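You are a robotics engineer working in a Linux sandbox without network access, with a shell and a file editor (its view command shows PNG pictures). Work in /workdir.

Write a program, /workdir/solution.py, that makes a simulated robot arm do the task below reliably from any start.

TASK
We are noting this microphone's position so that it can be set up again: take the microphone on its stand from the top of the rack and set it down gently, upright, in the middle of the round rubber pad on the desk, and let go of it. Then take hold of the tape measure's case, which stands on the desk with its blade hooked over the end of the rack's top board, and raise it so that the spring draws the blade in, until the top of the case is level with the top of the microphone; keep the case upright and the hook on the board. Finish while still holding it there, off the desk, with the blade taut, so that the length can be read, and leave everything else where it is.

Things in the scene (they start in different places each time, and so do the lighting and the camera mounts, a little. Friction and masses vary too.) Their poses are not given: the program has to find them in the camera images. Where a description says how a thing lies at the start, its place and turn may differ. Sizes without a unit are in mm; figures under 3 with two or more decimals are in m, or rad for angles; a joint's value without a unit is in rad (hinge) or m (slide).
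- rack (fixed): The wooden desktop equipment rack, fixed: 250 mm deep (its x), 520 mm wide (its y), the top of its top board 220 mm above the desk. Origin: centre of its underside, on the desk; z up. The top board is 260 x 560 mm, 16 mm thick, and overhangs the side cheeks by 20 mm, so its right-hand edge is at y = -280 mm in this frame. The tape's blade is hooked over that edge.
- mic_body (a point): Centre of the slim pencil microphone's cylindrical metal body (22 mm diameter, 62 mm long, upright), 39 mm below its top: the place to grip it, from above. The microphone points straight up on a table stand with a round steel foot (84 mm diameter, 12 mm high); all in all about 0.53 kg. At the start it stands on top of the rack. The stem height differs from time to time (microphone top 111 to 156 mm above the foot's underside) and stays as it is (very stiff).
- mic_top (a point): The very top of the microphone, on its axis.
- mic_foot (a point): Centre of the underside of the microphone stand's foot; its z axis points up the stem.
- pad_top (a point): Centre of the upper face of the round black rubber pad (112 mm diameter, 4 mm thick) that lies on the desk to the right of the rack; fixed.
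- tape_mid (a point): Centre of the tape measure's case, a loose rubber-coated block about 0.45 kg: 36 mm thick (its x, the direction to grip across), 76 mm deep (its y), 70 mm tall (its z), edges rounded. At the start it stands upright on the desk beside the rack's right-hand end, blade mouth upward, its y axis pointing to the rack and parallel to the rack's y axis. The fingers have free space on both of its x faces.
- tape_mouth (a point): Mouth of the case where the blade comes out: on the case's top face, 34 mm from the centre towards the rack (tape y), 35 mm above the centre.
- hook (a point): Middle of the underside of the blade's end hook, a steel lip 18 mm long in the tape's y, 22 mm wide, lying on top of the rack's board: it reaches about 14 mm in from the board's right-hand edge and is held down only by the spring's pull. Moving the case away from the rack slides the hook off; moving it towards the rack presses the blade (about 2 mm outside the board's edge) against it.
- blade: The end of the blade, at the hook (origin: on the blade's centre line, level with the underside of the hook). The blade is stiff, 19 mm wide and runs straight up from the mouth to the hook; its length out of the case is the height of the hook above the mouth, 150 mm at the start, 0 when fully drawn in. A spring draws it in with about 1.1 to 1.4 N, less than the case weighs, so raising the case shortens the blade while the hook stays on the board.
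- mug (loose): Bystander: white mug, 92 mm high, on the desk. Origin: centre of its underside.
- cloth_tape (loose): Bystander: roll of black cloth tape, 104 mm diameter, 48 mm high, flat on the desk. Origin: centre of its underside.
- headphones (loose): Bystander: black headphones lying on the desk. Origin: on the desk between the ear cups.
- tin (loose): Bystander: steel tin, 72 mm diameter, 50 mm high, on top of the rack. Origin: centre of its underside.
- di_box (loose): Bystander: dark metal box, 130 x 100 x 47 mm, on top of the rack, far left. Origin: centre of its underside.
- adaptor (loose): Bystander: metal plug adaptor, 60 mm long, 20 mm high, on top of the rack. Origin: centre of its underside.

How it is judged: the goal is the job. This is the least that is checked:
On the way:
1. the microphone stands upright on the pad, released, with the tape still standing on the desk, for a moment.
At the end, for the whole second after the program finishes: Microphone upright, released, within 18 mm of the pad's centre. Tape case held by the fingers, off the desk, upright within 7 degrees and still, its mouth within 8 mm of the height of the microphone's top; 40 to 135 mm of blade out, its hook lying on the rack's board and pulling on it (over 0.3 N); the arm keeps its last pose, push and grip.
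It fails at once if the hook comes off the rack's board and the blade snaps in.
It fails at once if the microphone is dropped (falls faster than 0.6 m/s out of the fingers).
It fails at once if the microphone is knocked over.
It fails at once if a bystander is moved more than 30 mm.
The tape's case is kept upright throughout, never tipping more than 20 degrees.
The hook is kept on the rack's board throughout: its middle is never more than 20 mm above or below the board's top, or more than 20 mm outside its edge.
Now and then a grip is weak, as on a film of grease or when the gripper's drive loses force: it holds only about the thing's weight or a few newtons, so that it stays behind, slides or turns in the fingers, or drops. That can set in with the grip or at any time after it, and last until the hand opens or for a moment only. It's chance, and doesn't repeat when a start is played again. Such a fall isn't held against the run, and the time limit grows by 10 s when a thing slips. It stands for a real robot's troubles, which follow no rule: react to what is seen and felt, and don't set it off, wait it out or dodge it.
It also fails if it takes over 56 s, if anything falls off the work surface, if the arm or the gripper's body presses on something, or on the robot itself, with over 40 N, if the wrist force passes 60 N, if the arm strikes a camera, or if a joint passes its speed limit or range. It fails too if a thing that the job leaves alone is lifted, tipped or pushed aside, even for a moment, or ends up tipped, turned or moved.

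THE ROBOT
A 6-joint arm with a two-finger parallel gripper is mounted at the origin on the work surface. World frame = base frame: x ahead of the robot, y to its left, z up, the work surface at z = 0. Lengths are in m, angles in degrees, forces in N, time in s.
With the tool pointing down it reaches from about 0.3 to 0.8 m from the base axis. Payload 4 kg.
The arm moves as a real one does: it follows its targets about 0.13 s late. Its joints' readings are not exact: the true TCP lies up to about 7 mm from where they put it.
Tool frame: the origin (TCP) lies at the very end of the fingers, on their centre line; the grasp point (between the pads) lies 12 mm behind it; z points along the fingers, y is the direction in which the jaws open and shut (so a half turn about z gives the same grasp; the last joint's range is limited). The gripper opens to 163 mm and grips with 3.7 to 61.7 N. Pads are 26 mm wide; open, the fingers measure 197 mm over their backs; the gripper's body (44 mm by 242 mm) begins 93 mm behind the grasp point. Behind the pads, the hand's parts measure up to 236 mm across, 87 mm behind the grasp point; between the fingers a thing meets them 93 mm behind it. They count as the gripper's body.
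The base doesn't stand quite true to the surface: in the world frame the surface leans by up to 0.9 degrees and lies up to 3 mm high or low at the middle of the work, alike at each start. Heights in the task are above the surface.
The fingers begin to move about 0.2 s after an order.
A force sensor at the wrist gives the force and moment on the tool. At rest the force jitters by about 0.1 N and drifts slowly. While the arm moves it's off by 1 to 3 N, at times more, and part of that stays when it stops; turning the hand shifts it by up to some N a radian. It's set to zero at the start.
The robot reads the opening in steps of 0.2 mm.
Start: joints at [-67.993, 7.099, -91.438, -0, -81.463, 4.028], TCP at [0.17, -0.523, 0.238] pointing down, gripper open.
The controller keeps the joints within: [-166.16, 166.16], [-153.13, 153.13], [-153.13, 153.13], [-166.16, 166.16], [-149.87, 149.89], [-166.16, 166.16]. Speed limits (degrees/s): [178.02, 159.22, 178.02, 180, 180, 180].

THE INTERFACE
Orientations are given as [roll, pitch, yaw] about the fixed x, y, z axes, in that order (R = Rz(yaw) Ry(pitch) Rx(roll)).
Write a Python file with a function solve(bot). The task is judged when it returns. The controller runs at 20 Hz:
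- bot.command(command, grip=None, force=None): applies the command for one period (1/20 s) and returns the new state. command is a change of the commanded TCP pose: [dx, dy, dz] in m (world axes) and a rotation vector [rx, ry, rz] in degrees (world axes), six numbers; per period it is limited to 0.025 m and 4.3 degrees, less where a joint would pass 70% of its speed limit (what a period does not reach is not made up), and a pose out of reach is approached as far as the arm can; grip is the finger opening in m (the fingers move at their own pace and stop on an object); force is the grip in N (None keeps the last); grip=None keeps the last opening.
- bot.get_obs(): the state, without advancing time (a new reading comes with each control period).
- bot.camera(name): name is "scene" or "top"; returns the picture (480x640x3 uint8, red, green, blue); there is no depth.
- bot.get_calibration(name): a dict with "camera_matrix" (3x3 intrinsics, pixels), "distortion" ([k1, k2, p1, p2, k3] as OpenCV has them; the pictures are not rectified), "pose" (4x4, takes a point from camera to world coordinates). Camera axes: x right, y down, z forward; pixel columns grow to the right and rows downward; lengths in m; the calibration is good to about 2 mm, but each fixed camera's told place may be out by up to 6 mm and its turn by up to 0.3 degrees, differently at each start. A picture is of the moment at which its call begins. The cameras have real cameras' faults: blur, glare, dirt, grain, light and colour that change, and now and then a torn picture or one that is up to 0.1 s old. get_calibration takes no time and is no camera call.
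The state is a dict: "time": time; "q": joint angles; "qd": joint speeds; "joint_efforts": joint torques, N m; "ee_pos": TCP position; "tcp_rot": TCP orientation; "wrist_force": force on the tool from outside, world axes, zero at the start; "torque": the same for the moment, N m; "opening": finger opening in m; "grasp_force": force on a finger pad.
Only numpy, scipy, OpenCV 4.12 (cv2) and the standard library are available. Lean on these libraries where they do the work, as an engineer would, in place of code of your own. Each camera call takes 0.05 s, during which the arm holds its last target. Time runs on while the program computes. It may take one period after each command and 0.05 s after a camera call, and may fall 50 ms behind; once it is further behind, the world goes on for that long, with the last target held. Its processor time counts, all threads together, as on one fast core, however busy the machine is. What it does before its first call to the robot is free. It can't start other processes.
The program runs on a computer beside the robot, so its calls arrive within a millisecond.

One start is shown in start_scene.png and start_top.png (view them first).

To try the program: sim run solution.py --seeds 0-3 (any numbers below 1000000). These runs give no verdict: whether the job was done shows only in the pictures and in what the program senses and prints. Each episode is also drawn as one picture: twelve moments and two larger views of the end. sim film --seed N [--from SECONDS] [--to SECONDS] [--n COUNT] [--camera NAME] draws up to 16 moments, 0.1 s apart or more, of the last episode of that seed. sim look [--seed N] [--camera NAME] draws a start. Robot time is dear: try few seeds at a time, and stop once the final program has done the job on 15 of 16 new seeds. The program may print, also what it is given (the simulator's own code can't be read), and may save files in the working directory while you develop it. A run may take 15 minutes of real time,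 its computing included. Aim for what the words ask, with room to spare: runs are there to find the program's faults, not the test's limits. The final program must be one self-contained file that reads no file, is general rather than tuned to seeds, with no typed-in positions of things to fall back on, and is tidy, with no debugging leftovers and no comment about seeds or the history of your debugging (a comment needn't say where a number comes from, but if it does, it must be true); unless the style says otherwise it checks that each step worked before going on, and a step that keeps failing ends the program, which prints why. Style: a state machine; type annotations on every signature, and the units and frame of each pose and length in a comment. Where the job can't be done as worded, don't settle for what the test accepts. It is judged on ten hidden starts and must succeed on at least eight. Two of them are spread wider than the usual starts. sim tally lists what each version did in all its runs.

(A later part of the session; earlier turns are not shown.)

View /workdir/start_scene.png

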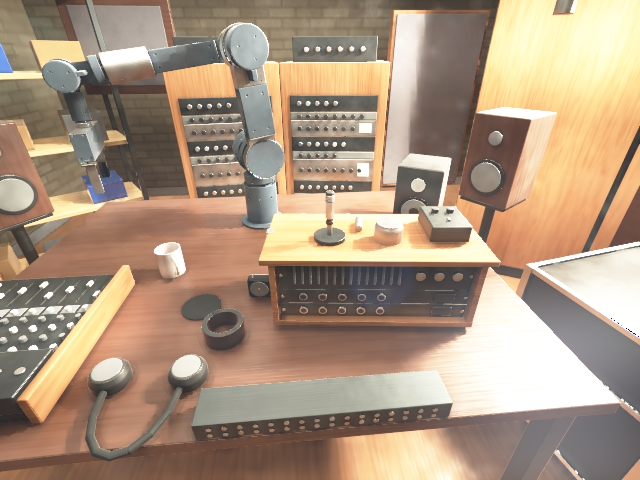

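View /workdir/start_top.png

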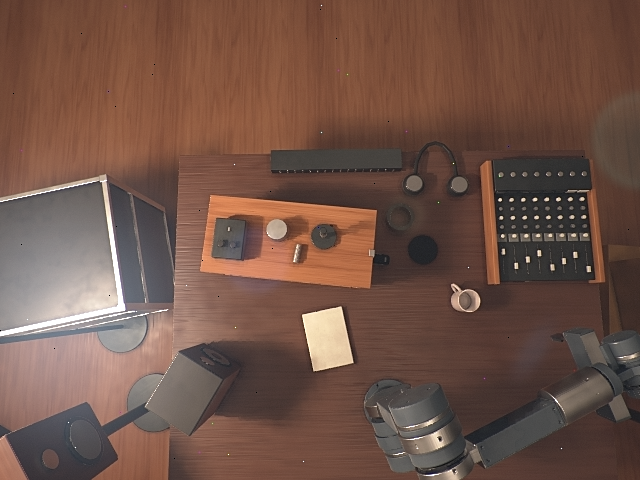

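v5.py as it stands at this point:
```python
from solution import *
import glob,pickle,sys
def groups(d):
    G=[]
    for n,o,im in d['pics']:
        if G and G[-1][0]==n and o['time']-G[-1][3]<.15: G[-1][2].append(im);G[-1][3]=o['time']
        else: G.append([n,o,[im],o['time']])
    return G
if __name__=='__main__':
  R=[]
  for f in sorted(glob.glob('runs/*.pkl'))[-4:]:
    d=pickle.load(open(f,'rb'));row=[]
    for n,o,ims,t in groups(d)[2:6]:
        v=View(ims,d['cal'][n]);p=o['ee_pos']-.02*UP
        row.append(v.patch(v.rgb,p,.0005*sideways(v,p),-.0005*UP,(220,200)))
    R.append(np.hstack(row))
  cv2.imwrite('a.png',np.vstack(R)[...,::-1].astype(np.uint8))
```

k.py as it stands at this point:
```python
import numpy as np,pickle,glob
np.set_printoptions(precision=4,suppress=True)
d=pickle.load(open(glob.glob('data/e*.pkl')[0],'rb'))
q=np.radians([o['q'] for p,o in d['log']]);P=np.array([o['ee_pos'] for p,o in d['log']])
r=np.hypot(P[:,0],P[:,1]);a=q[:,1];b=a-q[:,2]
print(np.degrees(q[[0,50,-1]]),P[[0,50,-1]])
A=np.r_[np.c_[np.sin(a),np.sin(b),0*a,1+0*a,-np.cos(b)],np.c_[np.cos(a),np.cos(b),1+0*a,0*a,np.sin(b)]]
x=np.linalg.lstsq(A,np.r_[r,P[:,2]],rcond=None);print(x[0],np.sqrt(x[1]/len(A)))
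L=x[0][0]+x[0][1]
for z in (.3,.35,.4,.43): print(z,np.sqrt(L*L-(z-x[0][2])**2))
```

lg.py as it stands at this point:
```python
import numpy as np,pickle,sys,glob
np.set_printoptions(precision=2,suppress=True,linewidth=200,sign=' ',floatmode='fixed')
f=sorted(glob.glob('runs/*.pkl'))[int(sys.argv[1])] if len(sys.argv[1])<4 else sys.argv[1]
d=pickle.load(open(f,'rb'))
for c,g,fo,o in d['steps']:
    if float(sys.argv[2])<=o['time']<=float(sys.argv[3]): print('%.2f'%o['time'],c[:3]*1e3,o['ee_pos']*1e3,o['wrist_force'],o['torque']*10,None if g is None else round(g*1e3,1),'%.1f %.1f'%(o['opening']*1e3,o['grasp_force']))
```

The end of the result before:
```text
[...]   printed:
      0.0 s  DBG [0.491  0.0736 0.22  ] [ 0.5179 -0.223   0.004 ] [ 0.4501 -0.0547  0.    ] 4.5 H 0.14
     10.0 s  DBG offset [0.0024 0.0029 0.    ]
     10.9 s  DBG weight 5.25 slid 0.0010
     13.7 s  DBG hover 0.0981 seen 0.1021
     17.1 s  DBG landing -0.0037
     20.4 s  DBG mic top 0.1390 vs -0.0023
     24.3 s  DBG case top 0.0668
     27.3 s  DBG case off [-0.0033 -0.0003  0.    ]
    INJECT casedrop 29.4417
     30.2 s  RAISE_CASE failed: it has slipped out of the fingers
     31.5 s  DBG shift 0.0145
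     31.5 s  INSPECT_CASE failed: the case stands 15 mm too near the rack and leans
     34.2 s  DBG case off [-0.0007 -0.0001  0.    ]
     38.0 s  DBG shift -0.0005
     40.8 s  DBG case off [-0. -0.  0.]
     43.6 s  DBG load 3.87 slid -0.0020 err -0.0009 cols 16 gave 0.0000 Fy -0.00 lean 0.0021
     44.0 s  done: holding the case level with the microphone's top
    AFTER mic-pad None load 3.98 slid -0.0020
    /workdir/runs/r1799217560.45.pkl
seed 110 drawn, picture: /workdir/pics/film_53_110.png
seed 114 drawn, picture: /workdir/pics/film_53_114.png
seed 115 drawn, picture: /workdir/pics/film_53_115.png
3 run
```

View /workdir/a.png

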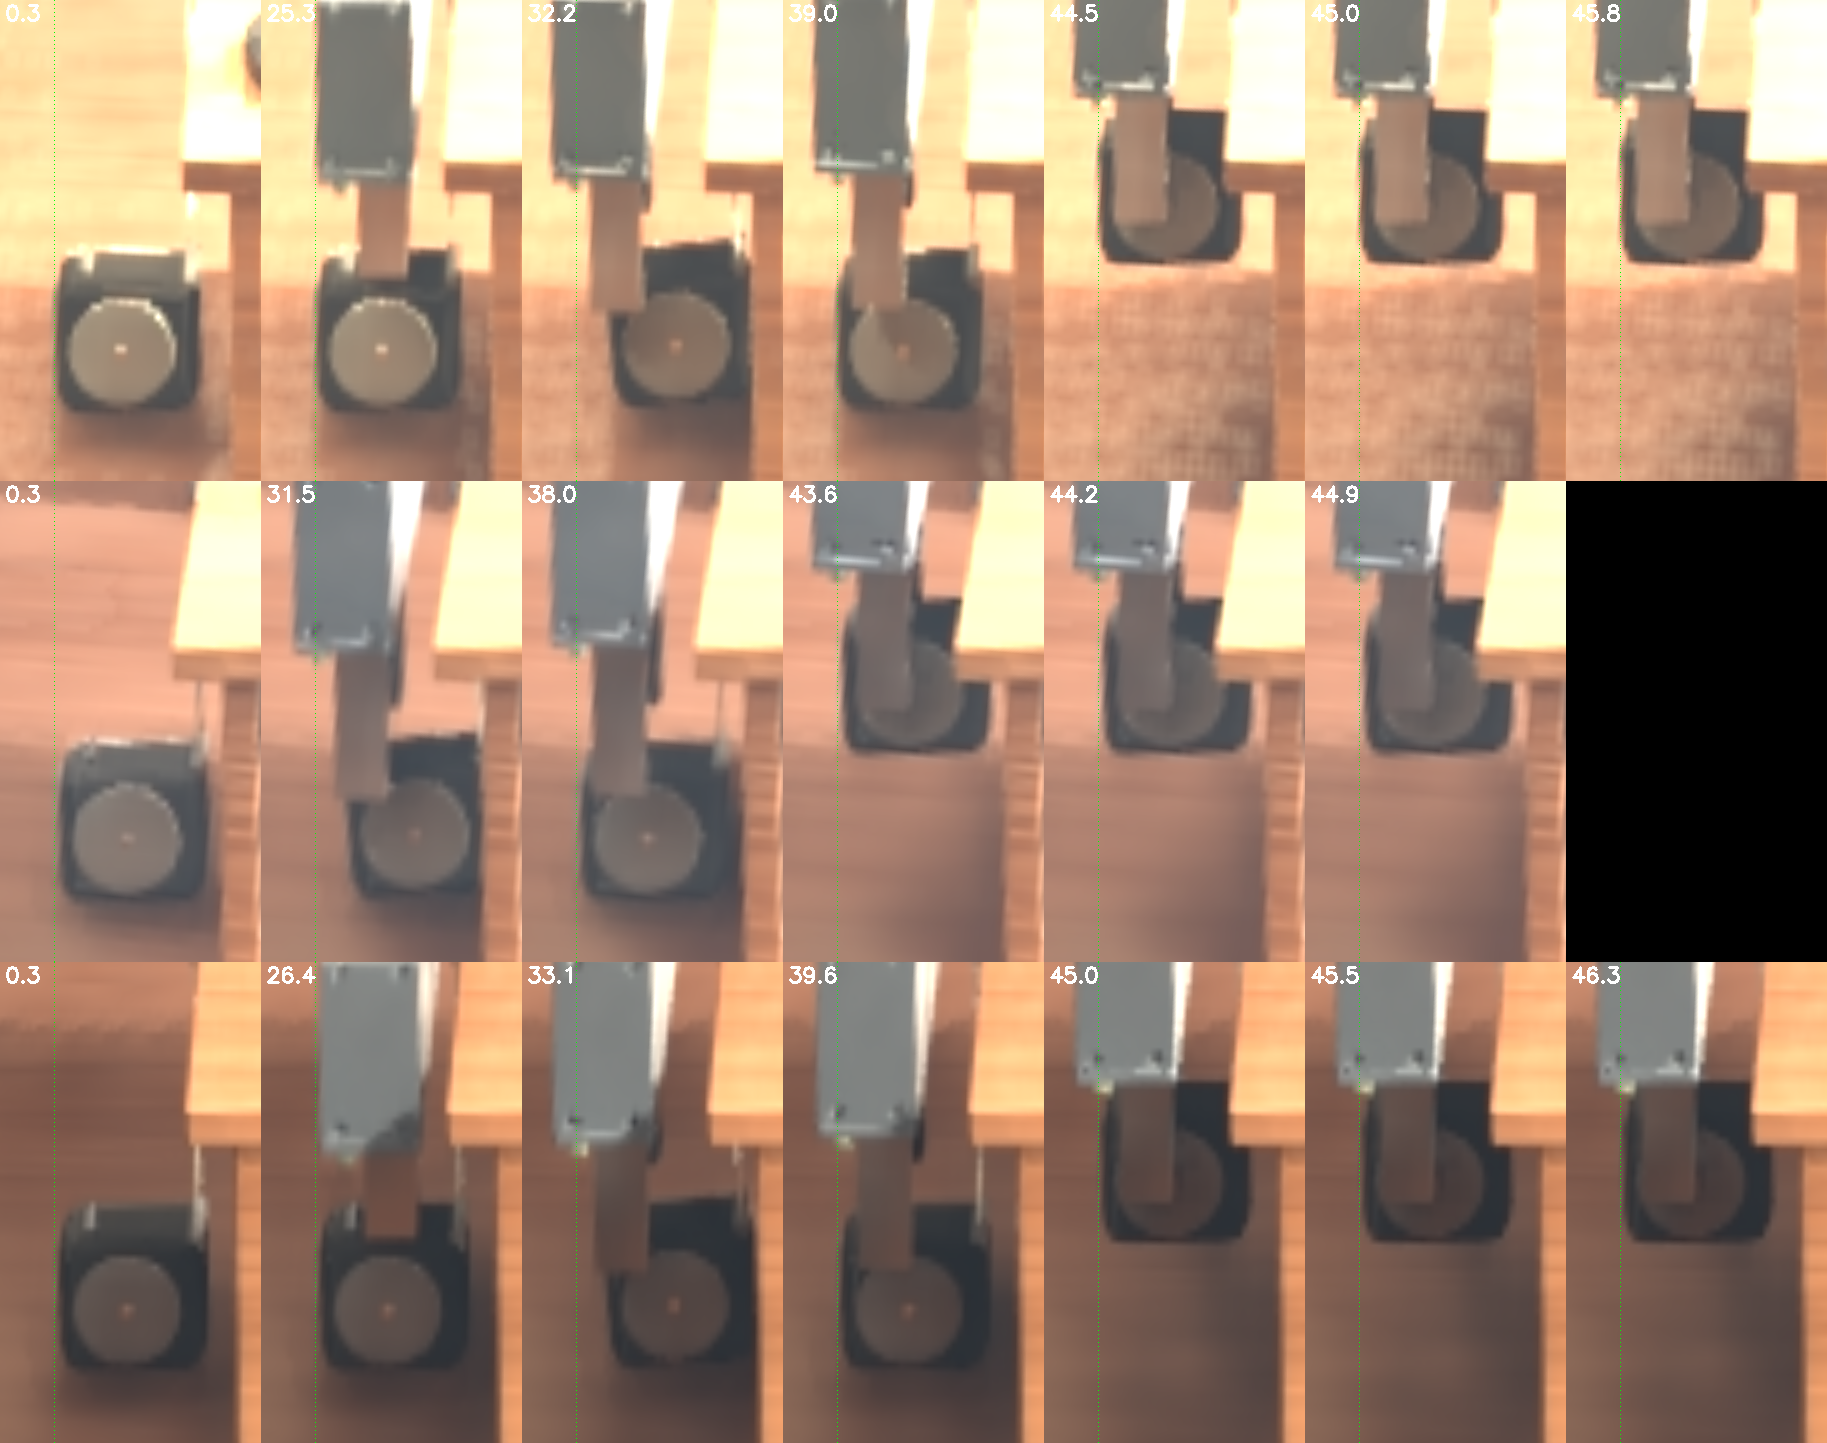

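```bash
cd /workdir; cat > k.py <<'E'
from v5 import *
np.set_printoptions(precision=4,suppress=True)
Q=[];P=[];out=[];T=[]
for f in sorted(glob.glob('runs/*.pkl')):
    d=pickle.load(open(f,'rb'))
    for _,_,_,o in d['steps'][::5]: Q.append(o['q']);P.append(o['ee_pos'])
    G=groups(d);tops=[g for g in G if g[0]=='top']
    if len(tops)>1:
        v=View(tops[0][2],d['cal']['top']);e,y=find_board(v);pad=find_pad(v,e,turn(y))
        for g in tops[1:]:
            v=View(g[2],d['cal']['top'])
            q,c=find_disc(v,v.rgb@np.float32([1.2,-1,-1]),at_height(pad,.012),np.eye(3),np.full(2,.12),.042);print('%.2f'%q,(c-pad)[:2])
            T.append(v.patch(v.rgb,pad,np.array([0,-.001,0]),np.array([-.001,0,0]),(120,120)))
T+=[T[0]*0]*(-len(T)%7);cv2.imwrite('a.png',np.vstack([np.hstack(T[i:i+7]) for i in range(0,len(T),7)])[...,::-1].astype(np.uint8))
q=np.radians(Q);P=np.array(P);print(np.degrees(q.min(0)),np.degrees(q.max(0)))
r=np.hypot(P[:,0],P[:,1]);a=q[:,1];b=a-q[:,2]
A=np.r_[np.c_[np.sin(a),np.sin(b),0*a,1+0*a,-np.cos(b)],np.c_[np.cos(a),np.cos(b),1+0*a,0*a,np.sin(b)]]
x=np.linalg.lstsq(A,np.r_[r,P[:,2]],rcond=None);print(x[0],np.sqrt(x[1]/len(A)))
L=x[0][0]+x[0][1]
for z in (.3,.35,.4,.43): print(z,np.sqrt(L*L-(z-x[0][2])**2))
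E
python3 k.py
```

View /workdir/a.png

```text
1.52 [ 0.0031 -0.0014]
1.66 [ 0.0065 -0.0015]
1.36 [ 0.0007 -0.0008]
1.44 [0.0027 0.0021]
1.53 [-0.0002 -0.0008]
1.42 [0.0025 0.0027]
1.56 [ 0.0059 -0.0089]
1.53 [ 0.0033 -0.0008]
1.65 [ 0.004  -0.0061]
1.65 [ 0.002  -0.0006]
1.41 [0.0026 0.0027]
1.24 [-0.1338 -0.0534]
1.64 [0.0063 0.0001]
[ -67.9929  -26.2818 -119.2787   -0.1545 -105.5292    0.8796] [ 36.1758  34.2982 -42.5612   5.4334 -55.8203 128.5806]
[ 0.3602  0.5098 -0.0428  0.0018 -0.0005] [0.0007]
0.3 0.7996940304231366
0.35 0.7763591786718984
0.4 0.7489703641145012
0.43 0.7304042890961354
```

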